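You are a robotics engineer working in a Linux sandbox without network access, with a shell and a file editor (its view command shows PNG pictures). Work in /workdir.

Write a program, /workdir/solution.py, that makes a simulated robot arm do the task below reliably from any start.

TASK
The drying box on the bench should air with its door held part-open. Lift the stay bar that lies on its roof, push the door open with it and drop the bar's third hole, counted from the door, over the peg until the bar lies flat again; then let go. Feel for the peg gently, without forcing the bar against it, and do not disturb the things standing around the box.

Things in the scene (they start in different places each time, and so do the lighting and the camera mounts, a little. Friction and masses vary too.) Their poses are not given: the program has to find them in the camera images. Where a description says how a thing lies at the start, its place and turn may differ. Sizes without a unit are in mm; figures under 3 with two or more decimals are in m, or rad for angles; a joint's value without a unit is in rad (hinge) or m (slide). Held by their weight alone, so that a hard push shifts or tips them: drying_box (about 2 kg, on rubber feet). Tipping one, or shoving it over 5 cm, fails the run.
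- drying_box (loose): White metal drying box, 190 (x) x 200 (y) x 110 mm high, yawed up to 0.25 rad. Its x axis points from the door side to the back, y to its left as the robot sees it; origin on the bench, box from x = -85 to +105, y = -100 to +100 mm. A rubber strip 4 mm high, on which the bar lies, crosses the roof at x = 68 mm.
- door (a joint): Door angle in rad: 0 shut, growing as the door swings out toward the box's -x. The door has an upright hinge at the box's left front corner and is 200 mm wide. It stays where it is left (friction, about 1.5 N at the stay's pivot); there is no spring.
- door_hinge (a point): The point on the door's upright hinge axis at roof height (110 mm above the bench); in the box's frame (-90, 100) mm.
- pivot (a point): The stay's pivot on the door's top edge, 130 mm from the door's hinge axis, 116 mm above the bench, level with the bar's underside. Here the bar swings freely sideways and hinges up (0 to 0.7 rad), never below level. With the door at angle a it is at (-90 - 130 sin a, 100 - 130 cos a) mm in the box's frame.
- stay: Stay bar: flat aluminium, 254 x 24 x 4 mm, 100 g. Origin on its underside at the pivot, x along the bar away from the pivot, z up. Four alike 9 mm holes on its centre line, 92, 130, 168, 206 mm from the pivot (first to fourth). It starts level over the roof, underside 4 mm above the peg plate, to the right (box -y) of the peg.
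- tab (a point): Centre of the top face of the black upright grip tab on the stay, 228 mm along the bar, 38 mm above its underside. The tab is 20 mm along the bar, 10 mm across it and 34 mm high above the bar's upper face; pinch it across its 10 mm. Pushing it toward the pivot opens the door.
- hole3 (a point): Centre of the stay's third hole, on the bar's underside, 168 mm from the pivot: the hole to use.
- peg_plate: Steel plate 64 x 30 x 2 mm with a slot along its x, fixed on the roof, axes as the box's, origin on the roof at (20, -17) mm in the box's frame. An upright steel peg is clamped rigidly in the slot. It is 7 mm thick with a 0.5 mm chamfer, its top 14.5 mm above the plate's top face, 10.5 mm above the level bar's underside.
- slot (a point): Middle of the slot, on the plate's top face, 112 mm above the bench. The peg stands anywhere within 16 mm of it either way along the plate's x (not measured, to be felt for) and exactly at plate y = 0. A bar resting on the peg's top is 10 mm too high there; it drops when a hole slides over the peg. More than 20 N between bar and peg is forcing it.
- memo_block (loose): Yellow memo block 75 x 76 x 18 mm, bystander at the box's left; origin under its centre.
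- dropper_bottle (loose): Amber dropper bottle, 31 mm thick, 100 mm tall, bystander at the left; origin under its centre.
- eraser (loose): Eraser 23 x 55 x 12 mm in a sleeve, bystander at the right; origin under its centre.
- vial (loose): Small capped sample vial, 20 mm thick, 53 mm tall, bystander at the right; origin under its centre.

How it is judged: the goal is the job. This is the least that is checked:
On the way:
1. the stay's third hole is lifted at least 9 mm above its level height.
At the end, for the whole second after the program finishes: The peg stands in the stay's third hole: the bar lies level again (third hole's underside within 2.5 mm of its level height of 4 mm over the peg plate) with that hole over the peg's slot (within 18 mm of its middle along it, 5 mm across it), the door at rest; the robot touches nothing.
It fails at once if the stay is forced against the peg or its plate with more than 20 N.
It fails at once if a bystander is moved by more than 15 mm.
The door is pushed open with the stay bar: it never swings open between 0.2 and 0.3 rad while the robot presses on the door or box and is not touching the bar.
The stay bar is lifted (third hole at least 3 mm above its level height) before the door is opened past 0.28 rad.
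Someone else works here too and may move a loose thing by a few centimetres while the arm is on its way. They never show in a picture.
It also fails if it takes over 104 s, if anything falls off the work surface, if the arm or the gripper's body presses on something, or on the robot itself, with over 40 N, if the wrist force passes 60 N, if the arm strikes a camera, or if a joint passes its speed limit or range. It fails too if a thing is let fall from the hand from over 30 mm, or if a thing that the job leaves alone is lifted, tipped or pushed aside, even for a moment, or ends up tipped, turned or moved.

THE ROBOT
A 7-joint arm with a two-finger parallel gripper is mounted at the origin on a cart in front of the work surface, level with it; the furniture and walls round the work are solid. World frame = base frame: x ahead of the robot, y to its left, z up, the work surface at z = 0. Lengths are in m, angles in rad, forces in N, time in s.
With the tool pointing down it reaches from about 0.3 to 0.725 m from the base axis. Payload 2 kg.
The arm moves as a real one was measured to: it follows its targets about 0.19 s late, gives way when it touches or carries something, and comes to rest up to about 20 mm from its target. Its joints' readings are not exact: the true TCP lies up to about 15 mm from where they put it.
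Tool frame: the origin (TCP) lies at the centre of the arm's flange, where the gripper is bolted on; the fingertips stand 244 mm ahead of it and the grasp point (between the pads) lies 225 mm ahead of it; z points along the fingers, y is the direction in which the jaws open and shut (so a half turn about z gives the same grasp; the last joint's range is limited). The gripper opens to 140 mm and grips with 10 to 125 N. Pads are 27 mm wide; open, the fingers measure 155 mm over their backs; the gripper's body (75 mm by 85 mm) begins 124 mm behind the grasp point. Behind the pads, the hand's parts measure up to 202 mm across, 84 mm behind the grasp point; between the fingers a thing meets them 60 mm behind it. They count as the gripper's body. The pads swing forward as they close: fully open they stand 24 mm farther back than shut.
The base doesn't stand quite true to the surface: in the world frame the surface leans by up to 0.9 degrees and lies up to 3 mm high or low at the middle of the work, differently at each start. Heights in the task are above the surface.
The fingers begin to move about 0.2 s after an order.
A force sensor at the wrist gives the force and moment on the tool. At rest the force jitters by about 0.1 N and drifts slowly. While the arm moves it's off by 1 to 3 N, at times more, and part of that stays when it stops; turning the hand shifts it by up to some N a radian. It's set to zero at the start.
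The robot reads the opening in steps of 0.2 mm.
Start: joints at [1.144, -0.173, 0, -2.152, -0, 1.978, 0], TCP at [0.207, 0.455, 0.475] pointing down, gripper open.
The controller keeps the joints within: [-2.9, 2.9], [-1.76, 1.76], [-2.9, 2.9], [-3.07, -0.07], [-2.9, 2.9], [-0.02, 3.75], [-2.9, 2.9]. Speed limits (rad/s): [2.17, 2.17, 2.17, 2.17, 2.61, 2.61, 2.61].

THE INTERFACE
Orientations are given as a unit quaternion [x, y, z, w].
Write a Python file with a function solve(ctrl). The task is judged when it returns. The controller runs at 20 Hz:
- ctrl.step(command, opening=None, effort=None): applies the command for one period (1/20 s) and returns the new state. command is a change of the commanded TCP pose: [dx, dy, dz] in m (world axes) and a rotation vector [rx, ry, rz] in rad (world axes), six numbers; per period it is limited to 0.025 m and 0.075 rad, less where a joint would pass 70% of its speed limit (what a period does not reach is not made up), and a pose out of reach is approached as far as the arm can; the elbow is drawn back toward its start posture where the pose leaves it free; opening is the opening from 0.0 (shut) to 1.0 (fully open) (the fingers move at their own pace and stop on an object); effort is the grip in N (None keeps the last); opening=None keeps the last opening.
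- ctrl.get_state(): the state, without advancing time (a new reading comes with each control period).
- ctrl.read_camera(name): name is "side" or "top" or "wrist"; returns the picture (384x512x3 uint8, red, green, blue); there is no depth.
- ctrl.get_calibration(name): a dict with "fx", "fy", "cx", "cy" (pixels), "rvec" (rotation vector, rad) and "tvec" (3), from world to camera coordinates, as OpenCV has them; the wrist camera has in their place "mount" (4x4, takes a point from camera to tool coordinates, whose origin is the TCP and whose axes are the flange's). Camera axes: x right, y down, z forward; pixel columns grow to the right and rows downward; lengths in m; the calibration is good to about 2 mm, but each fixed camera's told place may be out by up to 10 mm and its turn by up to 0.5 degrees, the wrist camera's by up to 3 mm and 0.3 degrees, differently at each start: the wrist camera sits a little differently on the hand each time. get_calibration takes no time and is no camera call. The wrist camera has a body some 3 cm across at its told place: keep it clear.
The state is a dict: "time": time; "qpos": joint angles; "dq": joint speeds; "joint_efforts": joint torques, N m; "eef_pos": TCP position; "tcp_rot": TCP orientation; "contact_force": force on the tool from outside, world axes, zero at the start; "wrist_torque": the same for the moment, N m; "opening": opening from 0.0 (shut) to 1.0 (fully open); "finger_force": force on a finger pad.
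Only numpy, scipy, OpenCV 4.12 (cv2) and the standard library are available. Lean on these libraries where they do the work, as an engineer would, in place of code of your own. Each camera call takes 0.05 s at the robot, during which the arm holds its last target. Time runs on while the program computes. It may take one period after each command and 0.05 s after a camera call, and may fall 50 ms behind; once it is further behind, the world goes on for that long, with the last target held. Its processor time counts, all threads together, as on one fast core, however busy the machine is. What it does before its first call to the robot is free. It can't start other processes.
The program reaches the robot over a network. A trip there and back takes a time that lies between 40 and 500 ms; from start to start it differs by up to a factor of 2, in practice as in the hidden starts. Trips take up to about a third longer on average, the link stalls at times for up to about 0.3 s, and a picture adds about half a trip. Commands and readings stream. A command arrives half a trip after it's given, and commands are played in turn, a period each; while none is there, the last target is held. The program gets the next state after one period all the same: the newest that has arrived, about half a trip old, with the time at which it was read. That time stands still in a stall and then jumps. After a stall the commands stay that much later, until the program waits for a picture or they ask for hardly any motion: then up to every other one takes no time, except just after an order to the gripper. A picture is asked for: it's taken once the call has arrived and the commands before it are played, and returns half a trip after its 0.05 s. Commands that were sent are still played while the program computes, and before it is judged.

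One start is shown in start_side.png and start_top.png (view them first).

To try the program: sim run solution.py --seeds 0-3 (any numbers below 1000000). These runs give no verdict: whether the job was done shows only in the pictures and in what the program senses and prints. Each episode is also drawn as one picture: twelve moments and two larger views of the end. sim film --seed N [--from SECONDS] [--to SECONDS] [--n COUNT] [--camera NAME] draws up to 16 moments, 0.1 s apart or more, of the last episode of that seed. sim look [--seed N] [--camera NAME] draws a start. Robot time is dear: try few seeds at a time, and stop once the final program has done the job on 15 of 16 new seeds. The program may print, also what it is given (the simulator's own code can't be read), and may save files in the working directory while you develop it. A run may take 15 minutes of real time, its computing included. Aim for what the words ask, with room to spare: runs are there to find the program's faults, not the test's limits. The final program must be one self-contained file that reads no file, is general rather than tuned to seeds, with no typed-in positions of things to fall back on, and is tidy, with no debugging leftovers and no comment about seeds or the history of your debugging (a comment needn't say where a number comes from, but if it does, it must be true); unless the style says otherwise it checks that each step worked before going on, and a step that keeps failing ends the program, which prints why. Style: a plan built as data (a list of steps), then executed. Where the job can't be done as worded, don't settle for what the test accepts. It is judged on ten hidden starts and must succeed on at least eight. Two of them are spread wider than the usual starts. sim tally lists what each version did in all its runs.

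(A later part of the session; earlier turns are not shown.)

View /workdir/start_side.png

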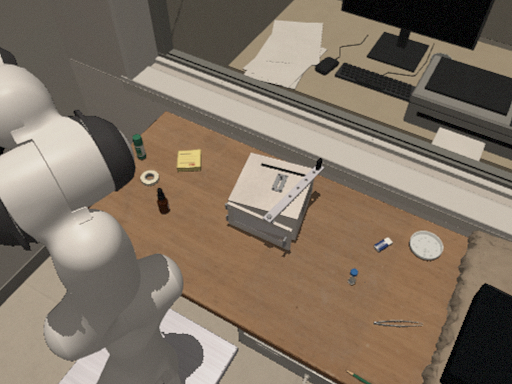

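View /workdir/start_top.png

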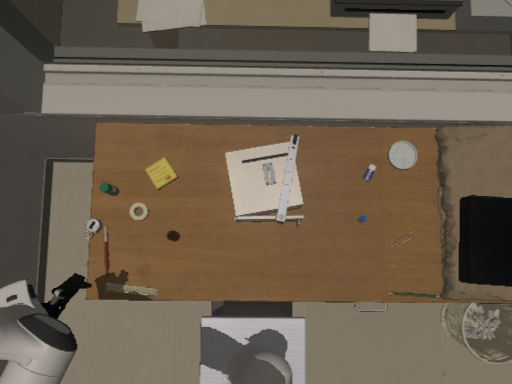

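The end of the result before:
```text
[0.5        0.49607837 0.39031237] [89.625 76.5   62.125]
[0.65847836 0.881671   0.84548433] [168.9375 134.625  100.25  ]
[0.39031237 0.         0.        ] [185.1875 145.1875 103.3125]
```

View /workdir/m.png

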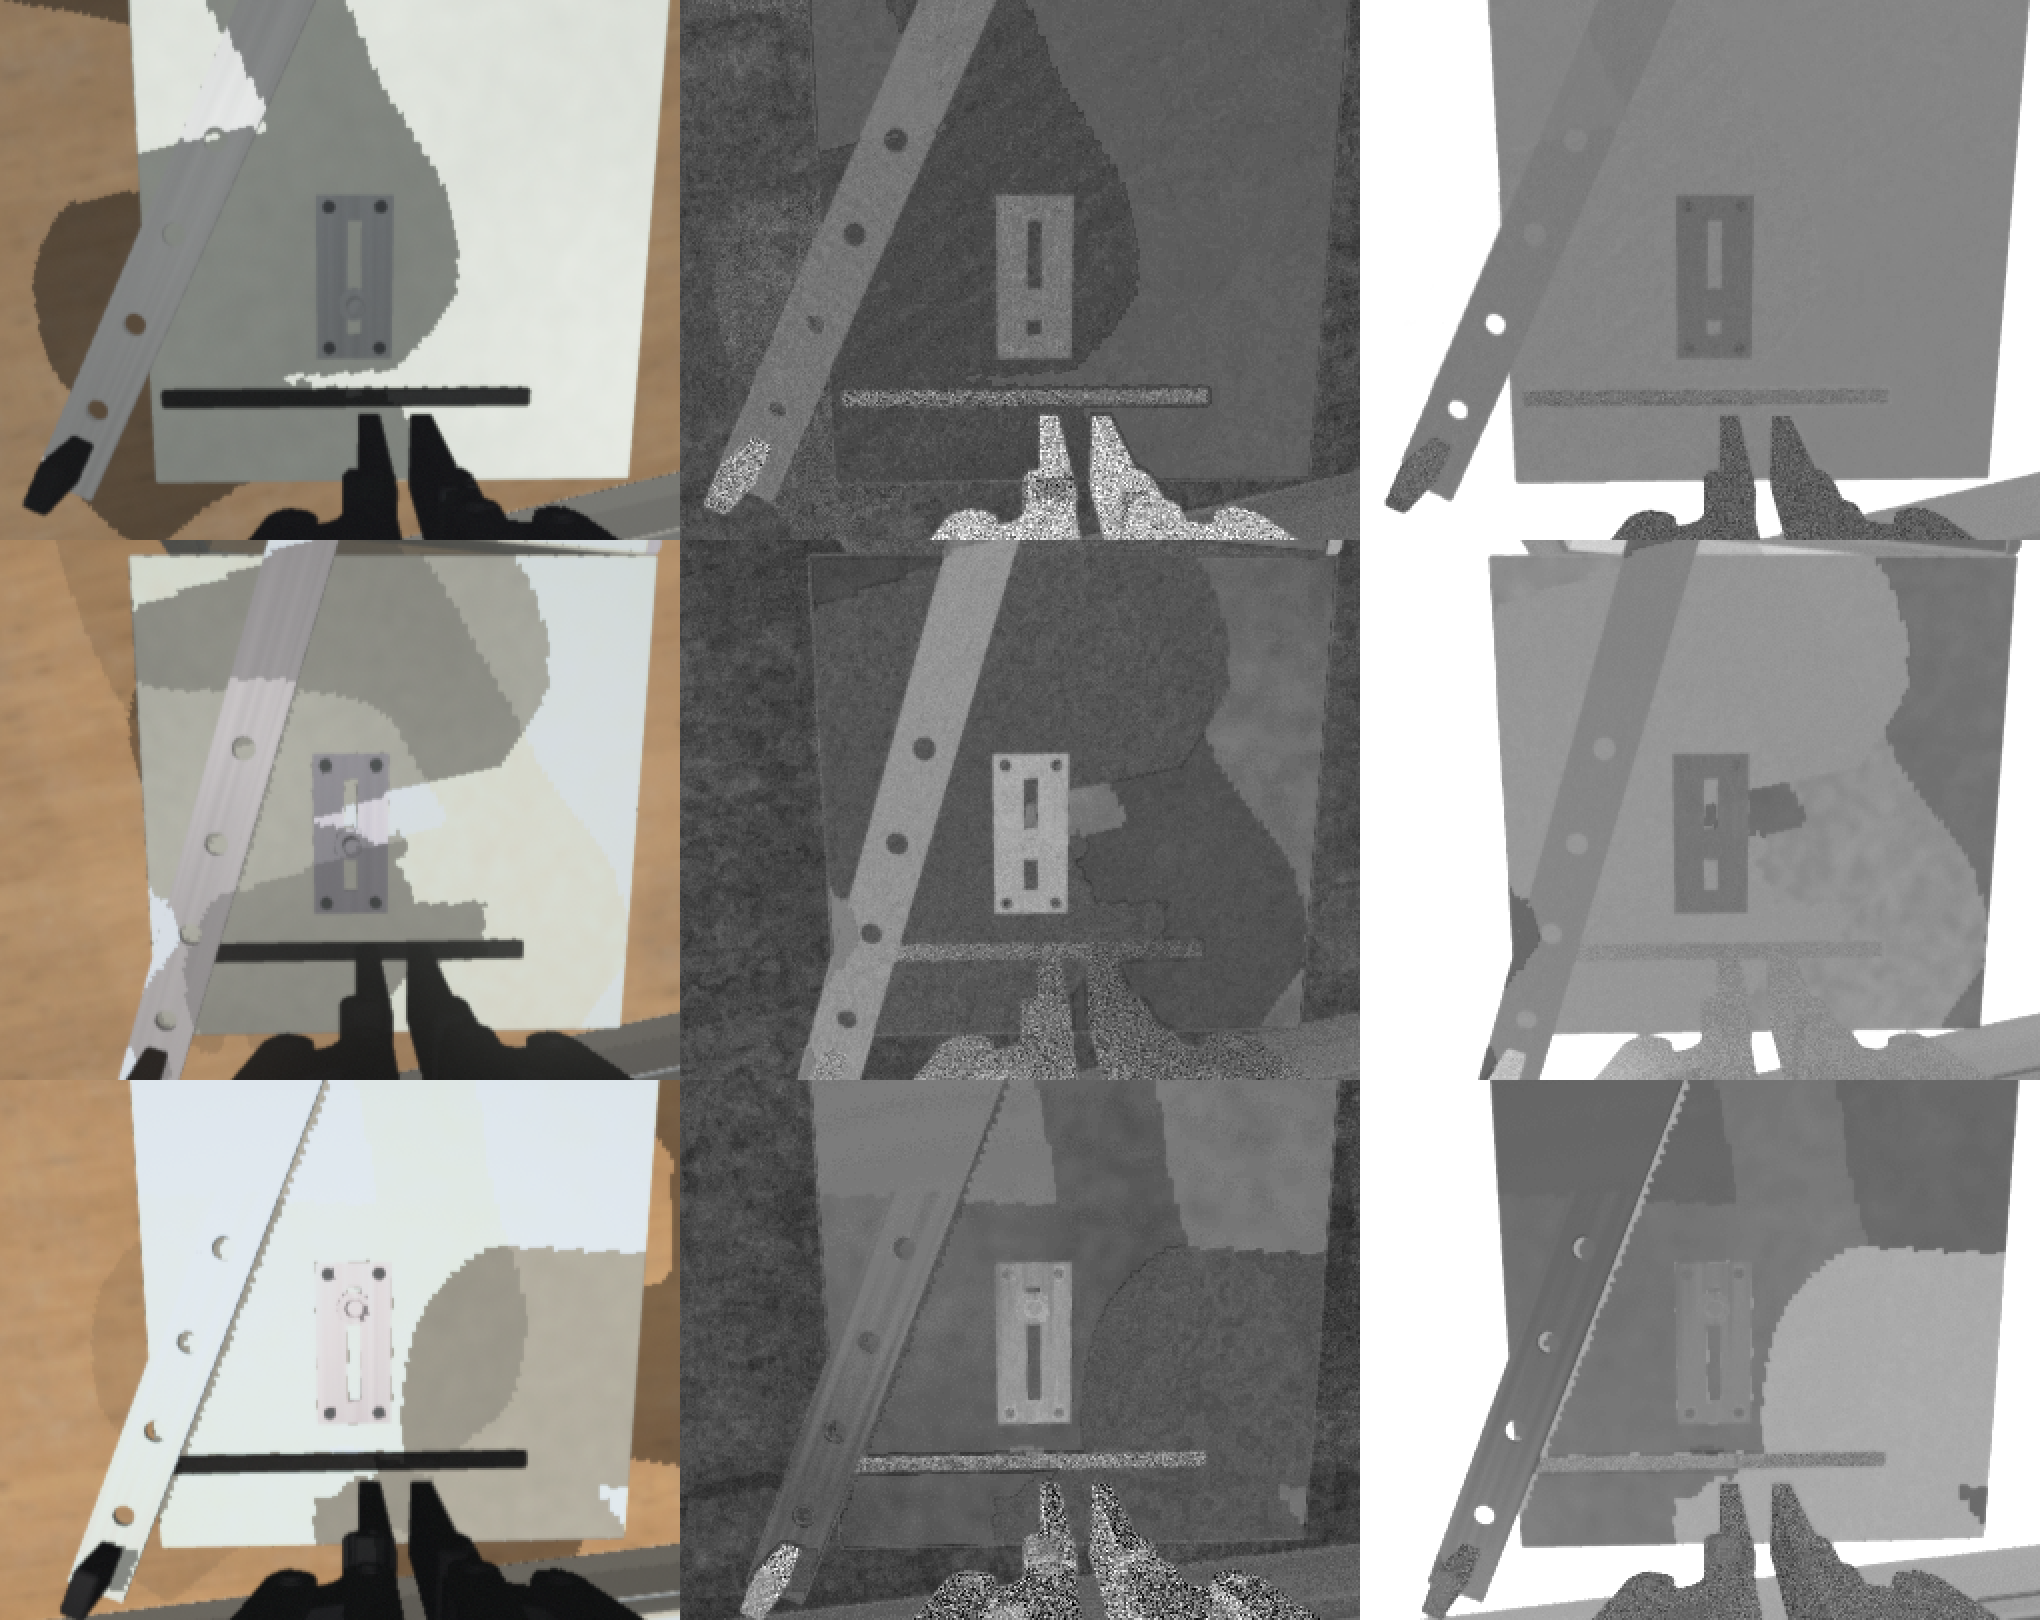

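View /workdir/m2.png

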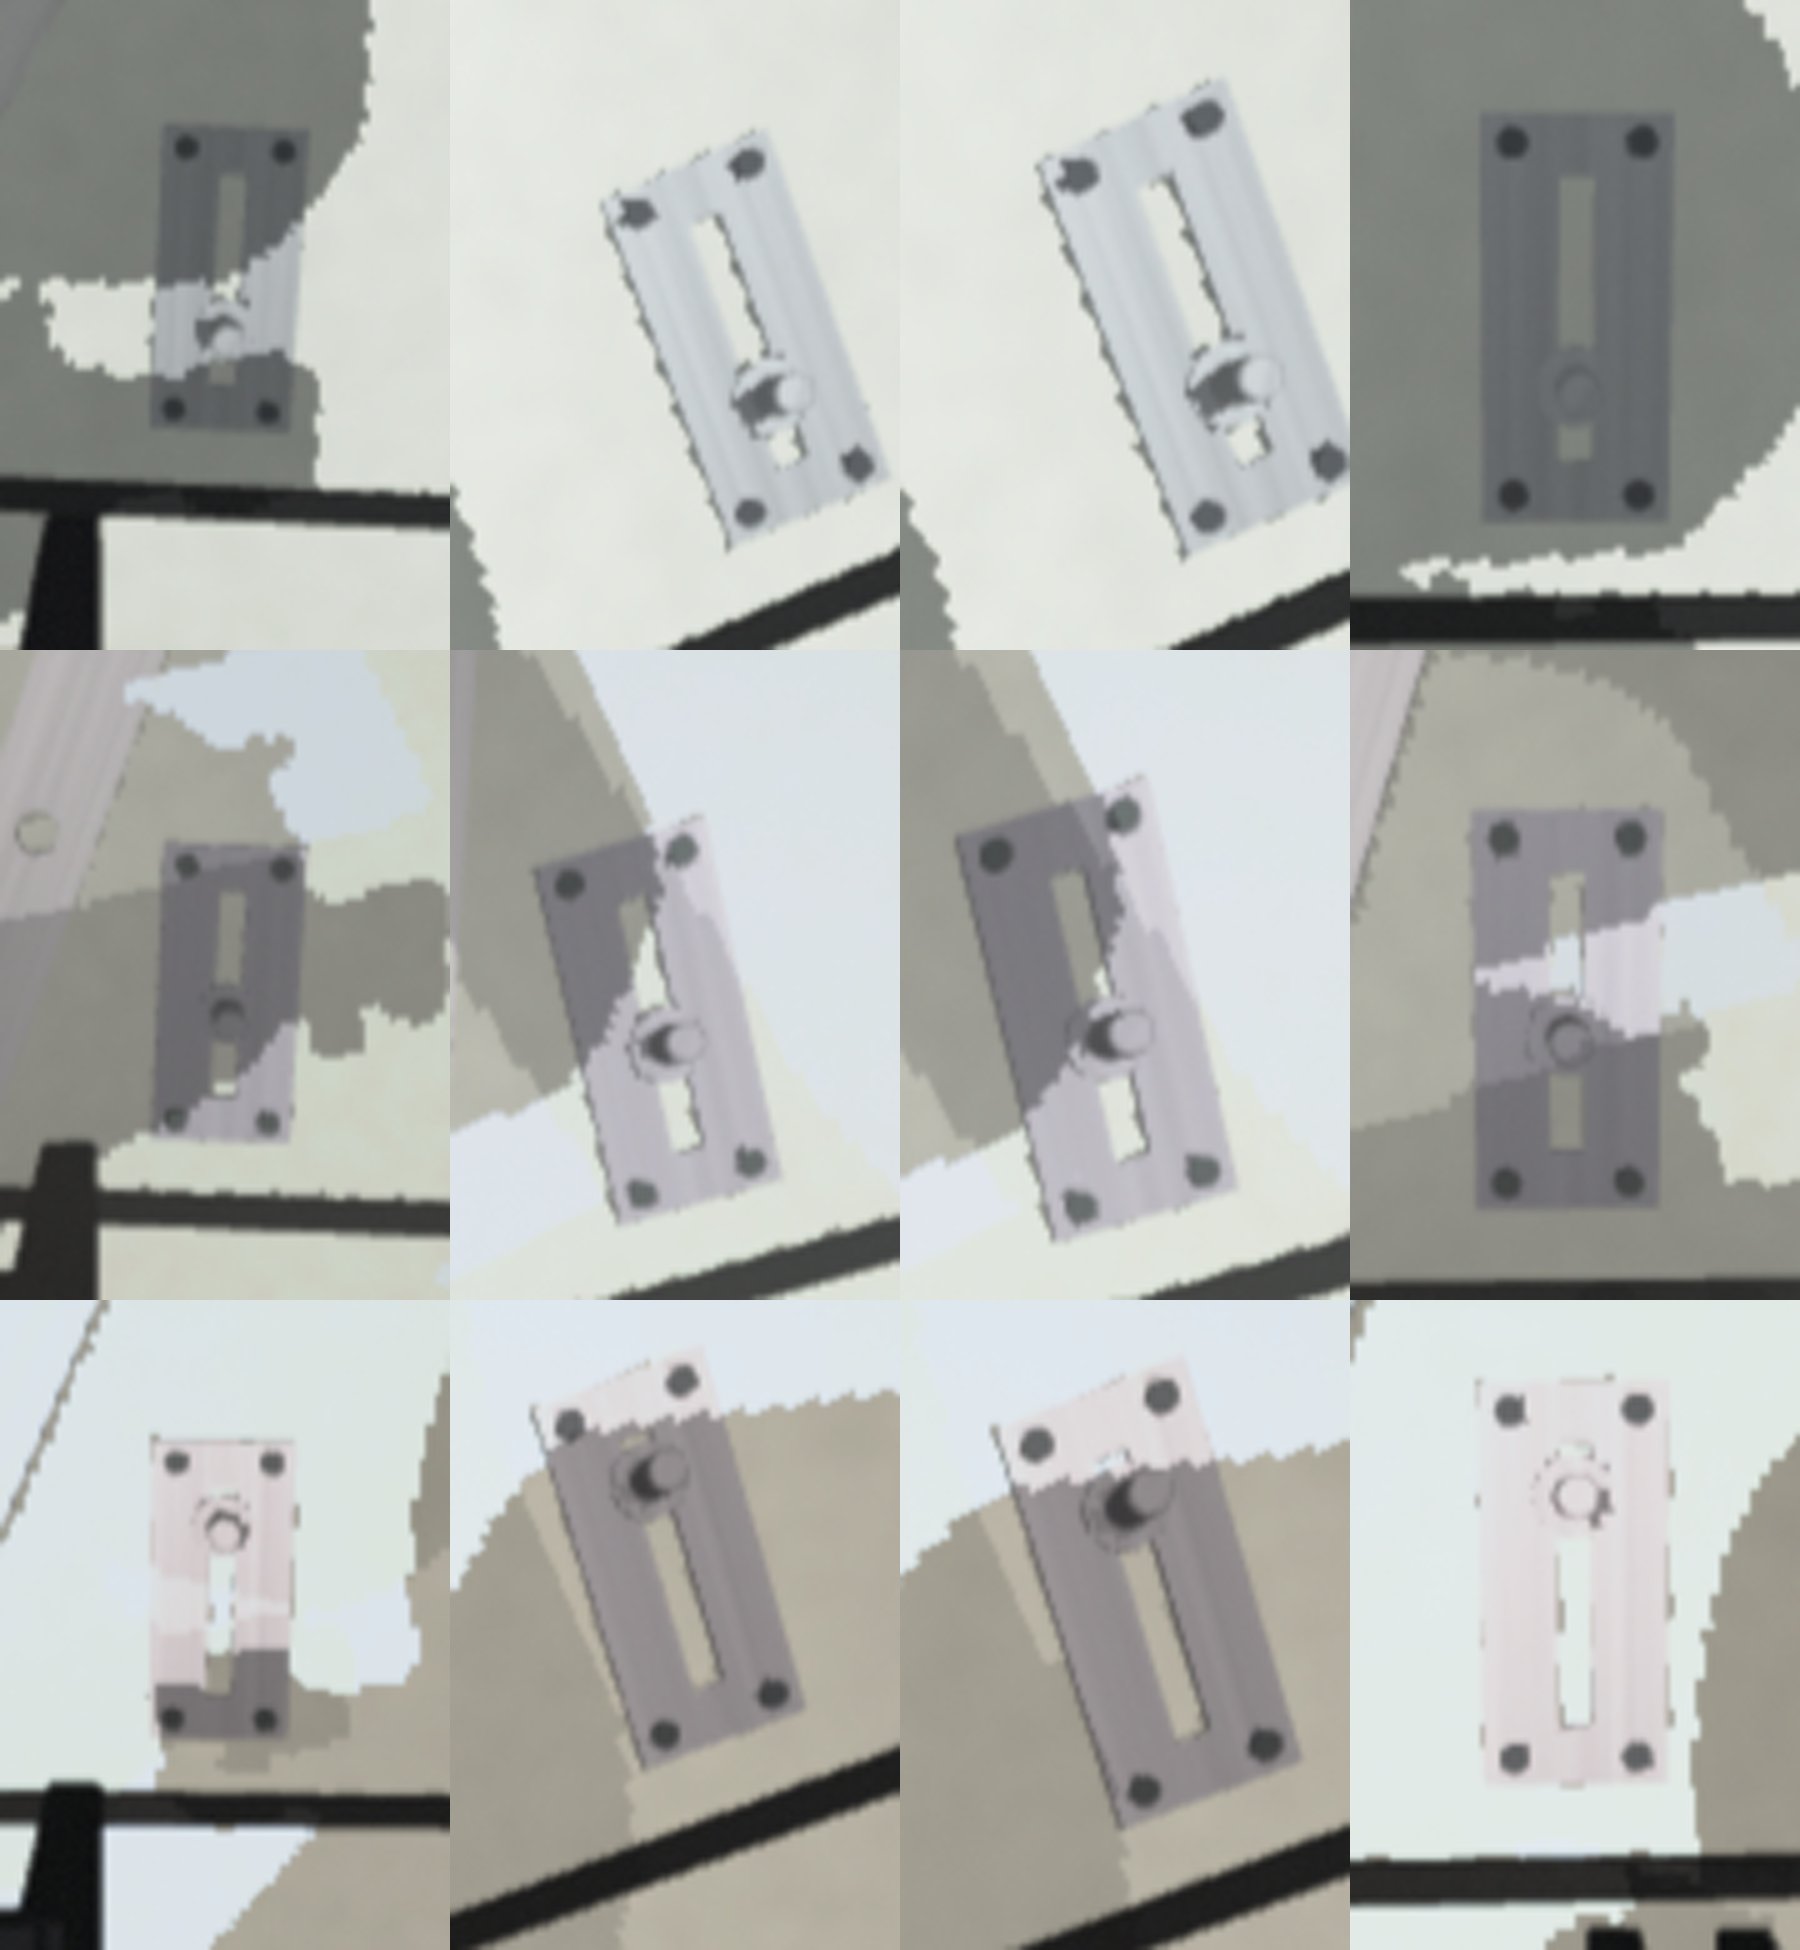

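```bash
cd /workdir; cat > kin.py <<'E'
import numpy as np
from scipy.spatial.transform import Rotation as R
DH=[(0,.333,0),(0,0,-np.pi/2),(0,.316,np.pi/2),(.0825,0,np.pi/2),(-.0825,.384,-np.pi/2),(0,0,np.pi/2),(.088,.107,np.pi/2)]
def fk(q):
    T=np.eye(4); Z=[];O=[]
    for (a,d,al),t in zip(DH,q):
        ca,sa,c,s=np.cos(al),np.sin(al),np.cos(t),np.sin(t)
        T=T@np.array([[c,-s,0,a],[s*ca,c*ca,-sa,-d*sa],[s*sa,c*sa,ca,d*ca],[0,0,0,1]]); Z.append(T[:3,2]);O.append(T[:3,3])
    Z=np.array(Z);O=np.array(O)
    return T,np.vstack([np.cross(Z,T[:3,3]-O).T,Z.T])
E
cat > t1.py <<'E'
import pickle
from kin import *
np.set_printoptions(linewidth=200,suppress=True,precision=2)
for f in (579,585):
  cal,top,g,pics,log=pickle.load(open(f'data/e1_{f}.pkl','rb'))
  s=log[-1][2];T,J=fk(s['qpos']);print(T[:3,3]-s['eef_pos'],(R.from_matrix(T[:3,:3]).inv()*R.from_quat(s['tcp_rot'])).as_rotvec(),s['qpos'])
  for p,q,s in log[-292::(3 if f==579 else 8)]:
    T,J=fk(s['qpos']); e=np.r_[p-s['eef_pos'],(R.from_quat(q)*R.from_quat(s['tcp_rot']).inv()).as_rotvec()]
    print('%.2f'%s['time'],(np.linalg.pinv(J)@e*1e3).round(0),((s['qpos']-log[-292][2]['qpos'])*1e3).round(0),(s['joint_efforts']-log[-292][2]['joint_efforts']).round(1),s['wrist_torque'])
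E
python3 t1.py
```

```text
[-0. -0. -0.] [ 0. -0.  0.] [-0.06  0.33 -0.01 -1.63  0.    1.95  0.19]
11.38 [  2.  -2.  -0.  11. -15.  -2. -16.] [0. 0. 0. 0. 0. 0. 0.] [0. 0. 0. 0. 0. 0. 0.] [-0.13  0.01 -0.02]
11.89 [  2.  -2.  -0.  11. -15.  -2. -14.] [ 0.  0.  0.  0.  0.  0. -1.] [ 0.2  0.  -0.3  0.   0.1  0.  -0. ] [-0.13  0.   -0.03]
12.07 [  2.  -3.  -0.   9. -15.  -1. -15.] [ 0.  0. -0.  0. -0. -0. -1.] [ 0.2  0.  -0.3  0.   0.1  0.  -0. ] [-0.13  0.01 -0.02]
12.18 [  2.  -9.  -0.   1. -15.   1. -15.] [-0.  0.  0.  0.  0.  0. -1.] [ 0.2  0.  -0.3  0.   0.1  0.1 -0. ] [-0.12  0.   -0.03]
12.38 [  1. -17.  -0. -12. -14.   5. -15.] [ 0.  0.  0.  0. -0. -0. -1.] [ 0.3 -0.1 -0.4 -0.1  0.1  0.  -0. ] [-0.13  0.   -0.03]
12.52 [  1. -28.  -0. -28. -14.  10. -16.] [ 0.  0.  0.  0.  0. -0. -2.] [ 0.3 -0.3 -0.6 -0.5  0.1 -0.  -0. ] [-0.12  0.01 -0.03]
12.68 [  0. -42.  -1. -47. -13.  17. -16.] [ 0. -0.  0.  0.  0.  0. -2.] [ 0.3 -0.7 -0.7 -0.9  0.2 -0.  -0. ] [-0.12  0.01 -0.02]
12.82 [ -0. -56.  -1. -69. -13.  24. -17.] [ 0. -0.  0.  0.  0. -0. -2.] [ 0.2 -1.  -0.8 -1.5  0.2 -0.  -0. ] [-0.12  0.01 -0.03]
12.97 [ -1. -69.  -1. -89. -12.  31. -17.] [-0. -2. -0. -2.  0. -0. -2.] [ 0.2 -1.2 -1.  -2.   0.2  0.  -0. ] [-0.12 -0.03 -0.03]
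13.09 [  -2.  -78.   -1. -103.  -11.   37.  -18.] [ -0.  -8.  -0. -10.   0.   0.  -3.] [ 0.3 -0.9 -0.9 -1.9  0.2  0.1  0. ] [-0.12 -0.02 -0.03]
13.27 [  -1.  -77.   -1. -101.  -11.   39.  -18.] [  0. -22.  -2. -30.   0.   4.  -4.] [ 0.3 -0.3 -0.9 -1.9  0.3  0.1 -0. ] [-0.13 -0.01 -0.03]
13.43 [ -1. -72.  -0. -95. -10.  37. -18.] [  1. -38.  -3. -51.   0.  10.  -5.] [ 0.3  0.3 -1.  -2.   0.4  0.1 -0. ] [-0.11  0.   -0.03]
13.54 [ -1. -70.  -0. -91. -10.  36. -18.] [  1. -49.  -4. -67.   0.  14.  -5.] [ 0.3  0.7 -1.1 -2.   0.3  0.1 -0. ] [-0.1  -0.01 -0.02]
13.72 [ -1. -59.  -0. -75.  -9.  31. -18.] [  1. -65.  -5. -90.   0.  20.  -6.] [ 0.3  1.3 -1.1 -2.   0.4  0.1 -0. ] [-0.11 -0.02 -0.03]
13.87 [ -1. -50.   0. -62.  -9.  27. -17.] [   2.  -77.   -6. -107.    0.   25.   -7.] [ 0.3  1.7 -1.1 -2.   0.4  0.1 -0. ] [-0.1  -0.01 -0.03]
14.03 [ -1. -40.   0. -48.  -9.  23. -17.] [   2.  -87.   -7. -121.    0.   29.   -7.] [ 0.3  2.1 -1.1 -2.   0.4  0.1 -0. ] [-0.09 -0.01 -0.02]
14.18 [ -0. -33.   0. -38.  -9.  20. -17.] [   3.  -94.   -8. -130.   -0.   32.   -7.] [ 0.3  2.3 -1.2 -2.   0.4  0.1 -0. ] [-0.1   0.   -0.02]
14.32 [ -0. -30.   0. -33.  -9.  19. -17.] [   3.  -97.   -9. -135.    0.   33.   -8.] [ 0.3  2.4 -1.2 -2.   0.4  0.1  0. ] [-0.1  -0.01 -0.03]
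14.44 [ -0. -27.   0. -30.  -8.  17. -16.] [   4.  -98.  -10. -136.   -0.   34.   -8.] [ 0.3  2.4 -1.2 -2.1  0.4  0.1 -0. ] [-0.1  -0.01 -0.03]
14.62 [ -0. -22.   0. -22.  -8.  15. -16.] [   5.  -98.  -10. -136.   -0.   34.   -8.] [ 0.3  2.3 -1.2 -2.   0.4  0.1 -0. ] [-0.1  -0.01 -0.03]
14.75 [  0. -14.   1. -11.  -9.  12. -16.] [   5.  -98.  -11. -136.    0.   34.   -8.] [ 0.3  2.4 -1.2 -1.9  0.4  0.1 -0. ] [-0.11 -0.01 -0.03]
14.93 [  0.  -4.   1.   4.  -9.   7. -15.] [   6.  -98.  -12. -136.    0.   34.   -8.] [ 0.3  2.7 -1.2 -1.6  0.5  0.1 -0. ] [-0.1  -0.01 -0.03]
15.07 [  1.   9.   1.  22.  -9.   1. -15.] [   7.  -98.  -12. -136.    0.   35.   -8.] [ 0.3  3.1 -1.2 -1.2  0.4  0.1 -0. ] [-0.11 -0.01 -0.03]
15.21 [  1.  23.   1.  41.  -9.  -5. -14.] [   7.  -98.  -12. -136.    0.   36.   -8.] [ 0.3  3.5 -1.2 -0.6  0.5  0.1 -0. ] [-0.11 -0.   -0.03]
15.36 [  1.  37.   1.  61.  -9. -12. -13.] [   8.  -98.  -13. -136.    0.   37.   -8.] [ 0.3  4.1 -1.2  0.   0.5  0.1  0. ] [-0.12  0.   -0.02]
15.51 [  2.  51.   1.  78. -10. -17. -12.] [   9.  -98.  -13. -133.   -0.   37.   -8.] [ 0.3  5.1 -1.2 -0.   0.5 -0.   0. ] [-0.11  0.04 -0.03]
15.68 [  2.  57.   1.  84. -10. -23. -12.] [  10.  -91.  -14. -120.    0.   37.   -8.] [ 0.3  5.1 -1.2 -0.2  0.5 -0.3  0. ] [-0.1   0.01 -0.03]
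15.82 [  2.  57.   1.  86. -10. -28. -11.] [  11.  -79.  -14. -105.    0.   37.   -8.] [ 0.3  4.3 -1.2 -0.1  0.5 -0.4  0.1] [-0.09  0.03 -0.02]
15.96 [  2.  53.   1.  83. -10. -33. -11.] [ 11. -66. -14. -88.   0.  37.  -8.] [ 0.3  3.6 -1.2  0.   0.5 -0.6  0. ] [-0.09  0.03 -0.03]
16.10 [  2.  47.   0.  77. -10. -36. -11.] [ 12. -53. -14. -72.   0.  37.  -8.] [ 0.3  3.2 -1.2  0.   0.5 -0.8  0.1] [-0.09  0.04 -0.02]
16.27 [  1.  37.   0.  64. -10. -38. -11.] [ 13. -39. -15. -55.   0.  37.  -8.] [ 0.3  2.8 -1.1 -0.   0.5 -1.   0.1] [-0.1   0.04 -0.03]
16.40 [  1.  28.   0.  54. -10. -38. -11.] [ 14. -31. -15. -43.   0.  37.  -8.] [ 0.3  2.5 -1.1 -0.   0.5 -1.1  0.1] [-0.1   0.05 -0.03]
16.57 [  1.  21.  -0.  44.  -9. -38. -11.] [ 14. -23. -15. -33.   0.  37.  -8.] [ 0.2  2.2 -1.1  0.1  0.5 -1.2  0.1] [-0.1   0.04 -0.03]
16.72 [  1.  17.  -0.  39.  -9. -38. -11.] [ 15. -19. -16. -29.   0.  37.  -8.] [ 0.3  2.1 -1.1  0.1  0.5 -1.2  0.1] [-0.09  0.05 -0.03]
16.88 [  1.  16.   0.  38.  -9. -38. -11.] [ 15. -18. -16. -27.   0.  37.  -8.] [ 0.3  2.1 -1.1  0.1  0.5 -1.2  0.1] [-0.1   0.05 -0.03]
17.02 [  3.  16.   1.  37.  -9. -38.  -9.] [ 15. -18. -17. -27.   0.  37.  -8.] [ 0.3  2.1 -1.1  0.1  0.5 -1.2  0.1] [-0.1   0.06 -0.03]
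17.18 [  5.  16.   2.  36. -10. -38.  -6.] [ 16. -18. -17. -27.   0.  37.  -8.] [ 0.4  2.2 -1.1  0.1  0.6 -1.2  0.1] [-0.1   0.06 -0.02]
17.32 [  7.  15.   3.  36. -10. -38.  -1.] [ 17. -18. -17. -27.   0.  37.  -8.] [ 0.4  2.1 -1.   0.1  0.5 -1.2  0.1] [-0.11  0.06 -0.03]
17.46 [  9.  14.   4.  35. -10. -37.   4.] [ 18. -18. -17. -27.   0.  37.  -8.] [ 0.4  2.1 -1.   0.   0.5 -1.2  0.2] [-0.12  0.06 -0.03]
17.61 [ 11.  14.   4.  34. -10. -37.   9.] [ 21. -18. -17. -27.   0.  37.  -8.] [ 0.4  2.1 -1.   0.   0.5 -1.2  0.3] [-0.11  0.07 -0.02]
17.75 [ 12.  13.   4.  33. -11. -37.  14.] [ 25. -18. -17. -27.   0.  37.  -8.] [ 0.3  2.1 -0.9 -0.   0.6 -1.3  0.4] [-0.1   0.07 -0.02]
17.91 [ 13.  12.   4.  32. -10. -36.  20.] [ 30. -18. -17. -27.   0.  37.  -8.] [ 0.3  2.1 -0.8 -0.1  0.6 -1.2  0.6] [-0.1   0.06 -0.03]
18.05 [ 14.  12.   3.  31. -10. -36.  24.] [ 34. -18. -17. -27.   0.  37.  -8.] [ 0.3  2.  -0.7 -0.1  0.6 -1.2  0.7] [-0.1   0.05 -0.03]
18.19 [ 14.  12.   3.  31. -10. -36.  28.] [ 39. -18. -17. -27.   0.  37.  -8.] [ 0.3  2.  -0.7 -0.1  0.6 -1.2  0.8] [-0.1   0.06 -0.03]
18.38 [ 13.  11.   1.  31. -10. -36.  31.] [ 45. -18. -17. -27.   0.  37.  -8.] [ 0.2  2.  -0.7 -0.2  0.7 -1.2  0.9] [-0.11  0.06 -0.03]
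18.52 [ 12.  11.   0.  30.  -9. -36.  34.] [ 49. -18. -17. -27.  -0.  37.  -8.] [ 0.2  2.  -0.7 -0.2  0.7 -1.2  1. ] [-0.11  0.05 -0.03]
18.62 [ 11.  11.  -0.  30.  -9. -36.  34.] [ 51. -18. -17. -27.   0.  37.  -7.] [ 0.2  2.  -0.7 -0.2  0.7 -1.2  1. ] [-0.1   0.05 -0.03]
18.82 [  9.  11.  -2.  30.  -9. -36.  32.] [ 55. -18. -17. -27.   0.  37.  -5.] [ 0.2  1.9 -0.6 -0.2  0.7 -1.2  1. ] [-0.09  0.05 -0.03]
18.97 [  8.  11.  -2.  30.  -8. -36.  30.] [ 57. -18. -17. -27.   0.  37.  -3.] [ 0.2  2.  -0.7 -0.2  0.7 -1.2  1. ] [-0.1   0.04 -0.03]
19.08 [  7.  11.  -3.  30.  -8. -36.  29.] [ 58. -18. -17. -27.  -0.  37.  -3.] [ 0.2  2.  -0.8 -0.2  0.7 -1.2  1.1] [-0.1   0.05 -0.03]
19.27 [  6.  11.  -3.  31.  -8. -36.  28.] [ 58. -18. -17. -27.   0.  37.  -2.] [ 0.3  2.  -0.8 -0.2  0.7 -1.2  1.1] [-0.1   0.05 -0.04]
19.40 [  5.  12.  -4.  31.  -8. -36.  26.] [ 58. -18. -17. -27.   0.  37.  -2.] [ 0.3  2.  -0.8 -0.3  0.7 -1.2  1.1] [-0.11  0.04 -0.03]
19.56 [  3.  12.  -5.  31.  -7. -36.  23.] [ 58. -18. -17. -27.   0.  37.  -2.] [ 0.2  2.  -1.  -0.2  0.7 -1.2  1. ] [-0.11  0.04 -0.03]
19.73 [  0.  12.  -6.  31.  -7. -36.  18.] [ 58. -18. -17. -27.   0.  37.  -2.] [-0.2  1.9 -1.2 -0.2  0.7 -1.2  1. ] [-0.09  0.05 -0.02]
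19.88 [ -2.  12.  -7.  32.  -6. -37.  13.] [ 58. -18. -19. -27.   0.  37.  -2.] [-0.3  2.  -1.2 -0.2  0.7 -1.2  0.9] [-0.09  0.05 -0.03]
20.02 [ -5.  13.  -7.  33.  -5. -37.   7.] [ 58. -18. -22. -27.   0.  37.  -2.] [-0.4  2.  -1.2 -0.2  0.7 -1.2  0.8] [-0.08  0.06 -0.03]
20.18 [ -7.  13.  -7.  33.  -3. -37.   1.] [ 58. -18. -26. -27.   0.  37.  -2.] [-0.7  2.  -1.2 -0.2  0.7 -1.2  0.7] [-0.08  0.05 -0.03]
20.32 [ -9.  14.  -7.  34.  -2. -37.  -6.] [ 58. -18. -30. -27.   0.  37.  -2.] [-1.   2.  -1.3 -0.1  0.7 -1.2  0.6] [-0.09  0.05 -0.03]
20.45 [-10.  14.  -7.  35.  -0. -38. -11.] [ 58. -18. -34. -27.   0.  37.  -2.] [-1.2  2.  -1.3 -0.1  0.7 -1.2  0.5] [-0.09  0.05 -0.03]
20.62 [-11.  15.  -6.  36.   1. -38. -17.] [ 58. -18. -39. -27.   0.  37.  -2.] [-1.5  2.  -1.3 -0.1  0.7 -1.2  0.3] [-0.08  0.04 -0.03]
20.77 [-11.  16.  -5.  37.   2. -38. -20.] [ 57. -18. -42. -27.   0.  37.  -2.] [-1.6  2.  -1.3  0.   0.7 -1.2  0.2] [-0.07  0.05 -0.03]
20.89 [-11.  16.  -4.  37.   2. -38. -23.] [ 55. -18. -43. -27.   0.  37.  -2.] [-1.5  2.1 -1.3  0.1  0.6 -1.2  0.2] [-0.07  0.05 -0.03]
21.07 [ -9.  16.  -2.  37.   2. -38. -24.] [ 51. -18. -45. -27.   0.  37.  -2.] [-1.5  2.1 -1.3  0.1  0.7 -1.2  0. ] [-0.08  0.05 -0.03]
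21.23 [ -7.  16.  -1.  38.   2. -38. -24.] [ 49. -18. -45. -27.   0.  37.  -2.] [-1.4  2.1 -1.3  0.1  0.6 -1.2  0. ] [-0.08  0.05 -0.03]
21.37 [ -7.  16.  -0.  38.   2. -38. -23.] [ 48. -18. -45. -27.   0.  37.  -2.] [-1.5  2.1 -1.3  0.1  0.6 -1.2 -0. ] [-0.07  0.06 -0.03]
21.49 [ -6.  16.   0.  38.   1. -38. -23.] [ 47. -18. -45. -27.   0.  37.  -2.] [-1.5  2.1 -1.3  0.1  0.7 -1.2 -0. ] [-0.07  0.06 -0.03]
21.66 [ -6.  16.   0.  38.   1. -39. -23.] [ 47. -18. -45. -27.  -0.  37.  -2.] [-1.5  2.1 -1.3  0.1  0.6 -1.2 -0. ] [-0.06  0.05 -0.02]
21.82 [ -6.  15.   0.  40.   1. -41. -23.] [ 47. -18. -45. -27.   0.  37.  -2.] [-1.6  2.1 -1.4  0.1  0.6 -1.2 -0. ] [-0.06  0.05 -0.03]
21.95 [ -6.  14.   0.  42.   1. -45. -23.] [ 47. -18. -45. -27.   0.  37.  -2.] [-1.6  2.1 -1.3  0.1  0.7 -1.2  0. ] [-0.06  0.06 -0.02]
22.08 [ -6.  13.   0.  45.   1. -49. -23.] [ 47. -18. -45. -26.   0.  36.  -2.] [-1.6  1.9 -1.2  0.2  0.6 -1.2  0. ] [-0.06  0.06 -0.03]
22.15 [ -6.  11.   0.  49.   1. -55. -23.] [ 47. -18. -45. -25.   0.  35.  -2.] [-1.6  1.9 -1.3  0.2  0.6 -1.2 -0. ] [-0.06  0.05 -0.03]
22.41 [ -6.  10.   0.  48.   1. -55. -23.] [ 47. -18. -45. -19.   0.  29.  -2.] [-1.6  1.8 -1.2  0.1  0.6 -1.2 -0. ] [-0.07  0.05 -0.03]
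22.52 [ -6.   8.   0.  51.   1. -60. -23.] [ 47. -18. -45. -17.   0.  27.  -2.] [-1.6  1.9 -1.2  0.   0.6 -1.2 -0. ] [-0.06  0.04 -0.02]
22.72 [ -6.   6.   0.  52.   1. -63. -23.] [ 47. -18. -45. -14.   0.  23.  -2.] [-1.6  1.4 -1.2  0.3  0.6 -1.2 -0. ] [-0.07  0.06 -0.04]
22.84 [ -6.   5.  -0.  53.   1. -64. -23.] [ 47. -18. -45. -10.   0.  19.  -2.] [-1.6  1.3 -1.2  0.2  0.6 -1.2 -0. ] [-0.06  0.05 -0.03]
23.01 [ -6.   4.   0.  50.   1. -62. -23.] [ 47. -18. -45.  -2.  -0.  11.  -2.] [-1.6  1.2 -1.2  0.2  0.6 -1.2 -0. ] [-0.08  0.05 -0.03]
23.17 [ -6.   3.   0.  46.   1. -59. -23.] [ 47. -18. -45.   5.   0.   4.  -2.] [-1.6  1.  -1.2  0.2  0.6 -1.3  0. ] [-0.09  0.06 -0.03]
23.32 [ -6.   3.   0.  42.   1. -55. -23.] [ 47. -18. -45.  12.   0.  -3.  -2.] [-1.6  0.8 -1.2  0.2  0.7 -1.2 -0. ] [-0.08  0.05 -0.03]
23.48 [ -6.   3.   0.  37.   1. -50. -23.] [ 47. -18. -45.  18.   0. -10.  -2.] [-1.6  0.8 -1.1  0.2  0.6 -1.2 -0. ] [-0.07  0.06 -0.03]
23.62 [ -6.   3.   0.  33.   1. -46. -23.] [ 47. -18. -45.  23.   0. -15.  -2.] [-1.6  0.7 -1.1  0.2  0.6 -1.2 -0. ] [-0.09  0.06 -0.03]
23.75 [ -6.   3.   0.  29.   1. -42. -23.] [ 47. -18. -45.  27.   0. -18.  -2.] [-1.6  0.6 -1.1  0.2  0.6 -1.2  0. ] [-0.08  0.05 -0.03]
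23.93 [ -6.   3.   0.  26.   1. -39. -23.] [ 47. -18. -45.  30.   0. -21.  -2.] [-1.6  0.7 -1.1  0.2  0.6 -1.2 -0. ] [-0.08  0.05 -0.02]
24.06 [ -6.   3.   0.  25.   1. -37. -23.] [ 47. -18. -45.  31.   0. -22.  -2.] [-1.6  0.7 -1.1  0.2  0.6 -1.2 -0. ] [-0.09  0.05 -0.03]
24.06 [ -6.   4.   0.  23.   1. -35. -23.] [ 47. -18. -45.  31.   0. -22.  -2.] [-1.6  0.7 -1.1  0.2  0.6 -1.2 -0. ] [-0.09  0.05 -0.03]
24.38 [ -6.   5.   0.  20.   1. -31. -23.] [ 47. -18. -45.  31.   0. -23.  -2.] [-1.6  0.7 -1.1  0.2  0.6 -1.3 -0. ] [-0.09  0.05 -0.03]
24.50 [ -6.   6.   0.  16.   1. -26. -23.] [ 47. -18. -45.  31.   0. -23.  -2.] [-1.6  0.8 -1.1  0.1  0.6 -1.2 -0. ] [-0.09  0.06 -0.03]
24.67 [ -6.   7.   0.  11.   1. -20. -23.] [ 47. -18. -45.  31.   0. -23.  -2.] [-1.6  1.  -1.1 -0.1  0.6 -1.2 -0. ] [-0.09  0.05 -0.04]
24.81 [ -6.   8.   0.   6.   1. -13. -23.] [ 47. -18. -45.  31.   0. -23.  -2.] [-1.6  1.4 -1.1 -0.5  0.6 -1.2 -0. ] [-0.08  0.05 -0.03]
24.98 [ -6.  10.   0.   1.   1.  -6. -23.] [ 47. -18. -45.  31.   0. -23.  -2.] [-1.6  2.1 -1.  -1.   0.6 -1.1 -0. ] [-0.08  0.05 -0.03]
25.12 [ -6.  11.   0.  -5.   1.   1. -23.] [ 46. -18. -45.  31.   0. -23.  -2.] [-1.6  2.2 -1.1 -1.4  0.6 -1.  -0. ] [-0.09  0.05 -0.03]
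25.26 [ -6.   9.   0.  -9.   1.   7. -23.] [ 46. -15. -45.  31.   0. -23.  -2.] [-1.6  2.  -1.1 -1.5  0.6 -0.8 -0. ] [-0.08  0.06 -0.02]
25.42 [ -6.   6.   0. -13.   1.  12. -23.] [ 46. -11. -45.  31.   0. -23.  -2.] [-1.6  1.8 -1.  -1.6  0.6 -0.6 -0. ] [-0.08  0.02 -0.04]
25.57 [ -6.   3.   0. -16.   1.  16. -23.] [ 46.  -7. -45.  30.   0. -23.  -2.] [-1.6  1.6 -1.  -1.7  0.6 -0.4 -0. ] [-0.09  0.02 -0.03]
25.70 [ -6.   2.   0. -17.   1.  19. -23.] [ 46.  -4. -45.  29.  -0. -23.  -2.] [-1.6  1.5 -1.  -1.7  0.6 -0.2 -0. ] [-0.09  0.01 -0.03]
25.78 [ -6.   1.   0. -17.   1.  21. -23.] [ 46.  -3. -45.  28.  -0. -23.  -2.] [-1.6  1.5 -1.  -1.7  0.6 -0.1  0. ] [-0.08  0.01 -0.03]
25.99 [ -6.  -1.   0. -13.   1.  21. -23.] [ 46.  -1. -45.  25.   0. -22.  -2.] [-1.6  1.5 -1.  -1.7  0.6  0.1 -0. ] [-0.08  0.   -0.03]
26.15 [ -6.  -2.   0. -11.   1.  19. -23.] [ 46.   0. -45.  22.   0. -21.  -2.] [-1.6  1.5 -1.  -1.8  0.6  0.2 -0. ] [-0.09 -0.   -0.03]
26.32 [ -6.  -3.   0.  -9.   1.  17. -23.] [ 46.   1. -45.  20.   0. -19.  -2.] [-1.6  1.4 -1.  -1.8  0.6  0.1 -0. ] [-0.08 -0.   -0.03]
[-0.  0. -0.] [0. 0. 0.] [-0.15  0.39 -0.01 -1.55  0.    1.93 -0.02]
11.91 [  2. -31.  -0. -37. -15.  19. -16.] [0. 0. 0. 0. 0. 0. 0.] [0. 0. 0. 0. 0. 0. 0.] [-0.08 -0.   -0.03]
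12.75 [  2. -36.  -1. -45. -15.  21. -15.] [ 0.  0.  0. -0. -0.  0. -1.] [ 0.2 -0.  -0.3 -0.   0.1 -0.   0. ] [-0.09 -0.   -0.03]
13.07 [  0. -62.  -1. -84. -14.  34. -18.] [ 0. -1. -0. -3. -0.  2. -2.] [ 0.2 -0.1 -0.5 -0.   0.1  0.  -0. ] [-0.1  -0.01 -0.03]
13.52 [  -3.  -81.   -2. -111.  -13.   43.  -20.] [  0. -23.  -0. -35.  -0.  12.  -3.] [-0.2  0.5 -1.2 -0.1  0.2  0.  -0. ] [-0.1  -0.03 -0.03]
13.94 [  -3.  -77.   -2. -105.  -11.   41.  -20.] [  0. -62.  -4. -93.  -0.  30.  -7.] [-0.1  1.9 -1.2 -0.1  0.3 -0.   0. ] [-0.08 -0.02 -0.04]
14.32 [ -3. -62.  -1. -81. -10.  33. -20.] [   0.  -97.   -7. -143.   -0.   45.  -10.] [-0.1  3.1 -1.3 -0.1  0.4  0.  -0. ] [-0.09 -0.04 -0.05]
14.72 [ -1. -36.  -0. -43.  -9.  22. -18.] [   0. -123.  -10. -182.   -0.   57.  -12.] [-0.1  4.  -1.3 -0.2  0.4  0.  -0. ] [-0.08 -0.01 -0.03]
15.14 [ -1. -25.  -0. -26.  -9.  16. -17.] [   0. -130.  -10. -191.   -0.   60.  -13.] [-0.   4.1 -1.4 -0.2  0.4  0.   0. ] [-0.07  0.01 -0.03]
15.53 [  1.   0.   1.  10. -10.   5. -14.] [   0. -130.  -10. -191.   -0.   60.  -13.] [ 0.2  4.4 -1.3  0.1  0.5 -0.   0. ] [-0.07  0.   -0.03]
15.94 [  4.  37.   2.  64. -11. -13. -10.] [   0. -130.  -10. -191.   -0.   62.  -13.] [ 0.4  5.5 -1.2  1.6  0.5  0.   0.1] [-0.06  0.01 -0.03]
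16.32 [  4.  67.   1. 101. -11. -29.  -7.] [   3. -123.  -10. -176.   -0.   62.  -13.] [ 0.3  7.  -1.2  1.6  0.5 -0.4  0.1] [-0.07  0.02 -0.04]
16.73 [  4.  50.   0.  84. -11. -41.  -5.] [   6.  -84.  -10. -126.   -0.   62.  -13.] [ 0.3  5.  -1.2  1.9  0.5 -1.   0.2] [-0.06  0.04 -0.02]
17.12 [  3.  25.  -1.  51. -11. -42.  -5.] [  9. -56. -10. -88.  -0.  61. -13.] [ 0.3  4.2 -1.2  1.9  0.5 -1.4  0.2] [-0.07  0.06 -0.01]
17.53 [  4.  16.  -1.  38. -11. -39.  -4.] [  9. -48. -10. -76.  -0.  58. -13.] [ 0.3  4.  -1.2  2.   0.5 -1.4  0.2] [-0.07  0.05 -0.04]
17.94 [  9.  13.   2.  33. -12. -37.   6.] [ 11. -48. -11. -76.  -0.  57. -13.] [ 0.4  4.  -1.1  1.9  0.5 -1.4  0.3] [-0.08  0.06 -0.04]
18.32 [ 15.   8.   3.  26. -13. -34.  19.] [ 17. -48. -11. -76.  -0.  57. -13.] [ 0.4  3.9 -1.   1.7  0.6 -1.3  0.5] [-0.08  0.05 -0.03]
18.74 [ 16.   5.   2.  20. -12. -32.  32.] [ 30. -48. -11. -76.  -0.  57. -13.] [ 0.3  3.7 -0.9  1.4  0.6 -1.3  0.9] [-0.08  0.05 -0.03]
19.13 [ 14.   3.  -1.  18. -11. -31.  37.] [ 41. -48. -11. -76.  -0.  57. -12.] [ 0.3  3.5 -0.8  1.2  0.7 -1.4  1.1] [-0.07  0.06 -0.02]
19.54 [  8.   3.  -4.  18. -10. -31.  30.] [ 50. -48. -11. -76.  -0.  57.  -5.] [ 0.2  3.4 -0.9  1.1  0.6 -1.4  1.1] [-0.08  0.03 -0.04]
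19.93 [  6.   3.  -5.  18.  -9. -32.  27.] [ 51. -48. -11. -76.  -0.  57.  -4.] [ 0.3  3.4 -1.   1.1  0.7 -1.3  1.1] [-0.07  0.03 -0.05]
20.34 [ -0.   6.  -7.  22.  -8. -33.  17.] [ 51. -48. -11. -76.  -0.  57.  -4.] [-0.1  3.5 -1.4  1.1  0.7 -1.3  1. ] [-0.06  0.03 -0.04]
20.73 [ -7.  10.  -8.  28.  -5. -35.   2.] [ 51. -48. -18. -76.  -0.  57.  -4.] [-0.6  3.6 -1.3  1.3  0.7 -1.3  0.8] [-0.06  0.04 -0.03]
21.14 [-11.  14.  -7.  34.  -1. -37. -13.] [ 51. -48. -29. -76.  -0.  57.  -4.] [-1.4  3.7 -1.5  1.6  0.7 -1.4  0.5] [-0.06  0.02 -0.04]
21.52 [-11.  16.  -4.  38.   1. -38. -22.] [ 47. -48. -37. -76.  -0.  57.  -4.] [-1.5  3.9 -1.5  1.8  0.7 -1.3  0.2] [-0.04  0.02 -0.05]
21.93 [ -7.  17.  -0.  39.   0. -38. -22.] [ 40. -48. -38. -76.  -0.  57.  -4.] [-1.4  4.  -1.5  2.   0.6 -1.3  0. ] [-0.04  0.04 -0.04]
22.34 [ -6.  16.   0.  40.   0. -41. -22.] [ 39. -48. -38. -76.  -0.  57.  -4.] [-1.5  4.  -1.5  1.9  0.6 -1.3  0. ] [-0.02  0.03 -0.05]
22.74 [ -6.  13.   0.  47.   0. -51. -22.] [ 39. -48. -38. -74.  -0.  56.  -4.] [-1.6  3.8 -1.5  2.   0.6 -1.3  0.1] [-0.03  0.03 -0.04]
23.13 [ -6.   9.   0.  51.  -0. -58. -21.] [ 39. -48. -38. -65.  -0.  46.  -4.] [-1.6  3.4 -1.4  2.   0.6 -1.3  0.1] [-0.06  0.04 -0.02]
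23.53 [ -6.   6.   0.  48.  -0. -58. -21.] [ 39. -48. -38. -48.   0.  29.  -4.] [-1.6  3.  -1.4  2.   0.7 -1.4  0. ] [-0.06  0.04 -0.03]
23.88 [ -6.   5.   0.  42.  -0. -52. -21.] [ 39. -48. -38. -33.  -0.  13.  -4.] [-1.6  2.8 -1.3  2.   0.6 -1.3  0.1] [-0.08  0.04 -0.03]
24.32 [ -6.   5.   0.  30.  -0. -40. -21.] [ 39. -48. -38. -20.  -0.   0.  -4.] [-1.5  2.7 -1.3  2.   0.7 -1.4  0.1] [-0.07  0.05 -0.02]
24.74 [ -6.   6.   0.  26.  -0. -35. -21.] [ 39. -48. -38. -18.  -0.  -2.  -4.] [-1.6  2.7 -1.3  2.   0.6 -1.4  0.1] [-0.06  0.05 -0.02]
25.12 [ -6.   8.   0.  16.  -0. -24. -21.] [ 39. -48. -38. -18.  -0.  -2.  -4.] [-1.5  3.1 -1.2  1.8  0.6 -1.3  0. ] [-0.07  0.04 -0.03]
25.52 [ -6.  11.   0.   2.  -0.  -6. -21.] [ 39. -48. -38. -18.  -0.  -2.  -4.] [-1.6  4.2 -1.2  0.7  0.6 -1.1  0.1] [-0.06  0.06 -0.02]
25.91 [ -6.   5.   0. -11.  -0.  11. -21.] [ 39. -39. -38. -18.  -0.  -2.  -4.] [-1.6  3.6 -1.2  0.3  0.6 -0.6  0.1] [-0.05  0.02 -0.03]
26.34 [ -5.  -1.   0. -15.  -0.  20. -21.] [ 39. -30. -38. -21.  -0.  -2.  -4.] [-1.6  3.3 -1.2  0.1  0.6 -0.1  0.1] [-0.05 -0.02 -0.05]
26.74 [ -5.  -3.   0. -10.  -0.  17. -21.] [ 39. -28. -38. -26.  -0.   1.  -4.] [-1.6  3.2 -1.2  0.1  0.6  0.   0.1] [-0.04 -0.01 -0.04]
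```

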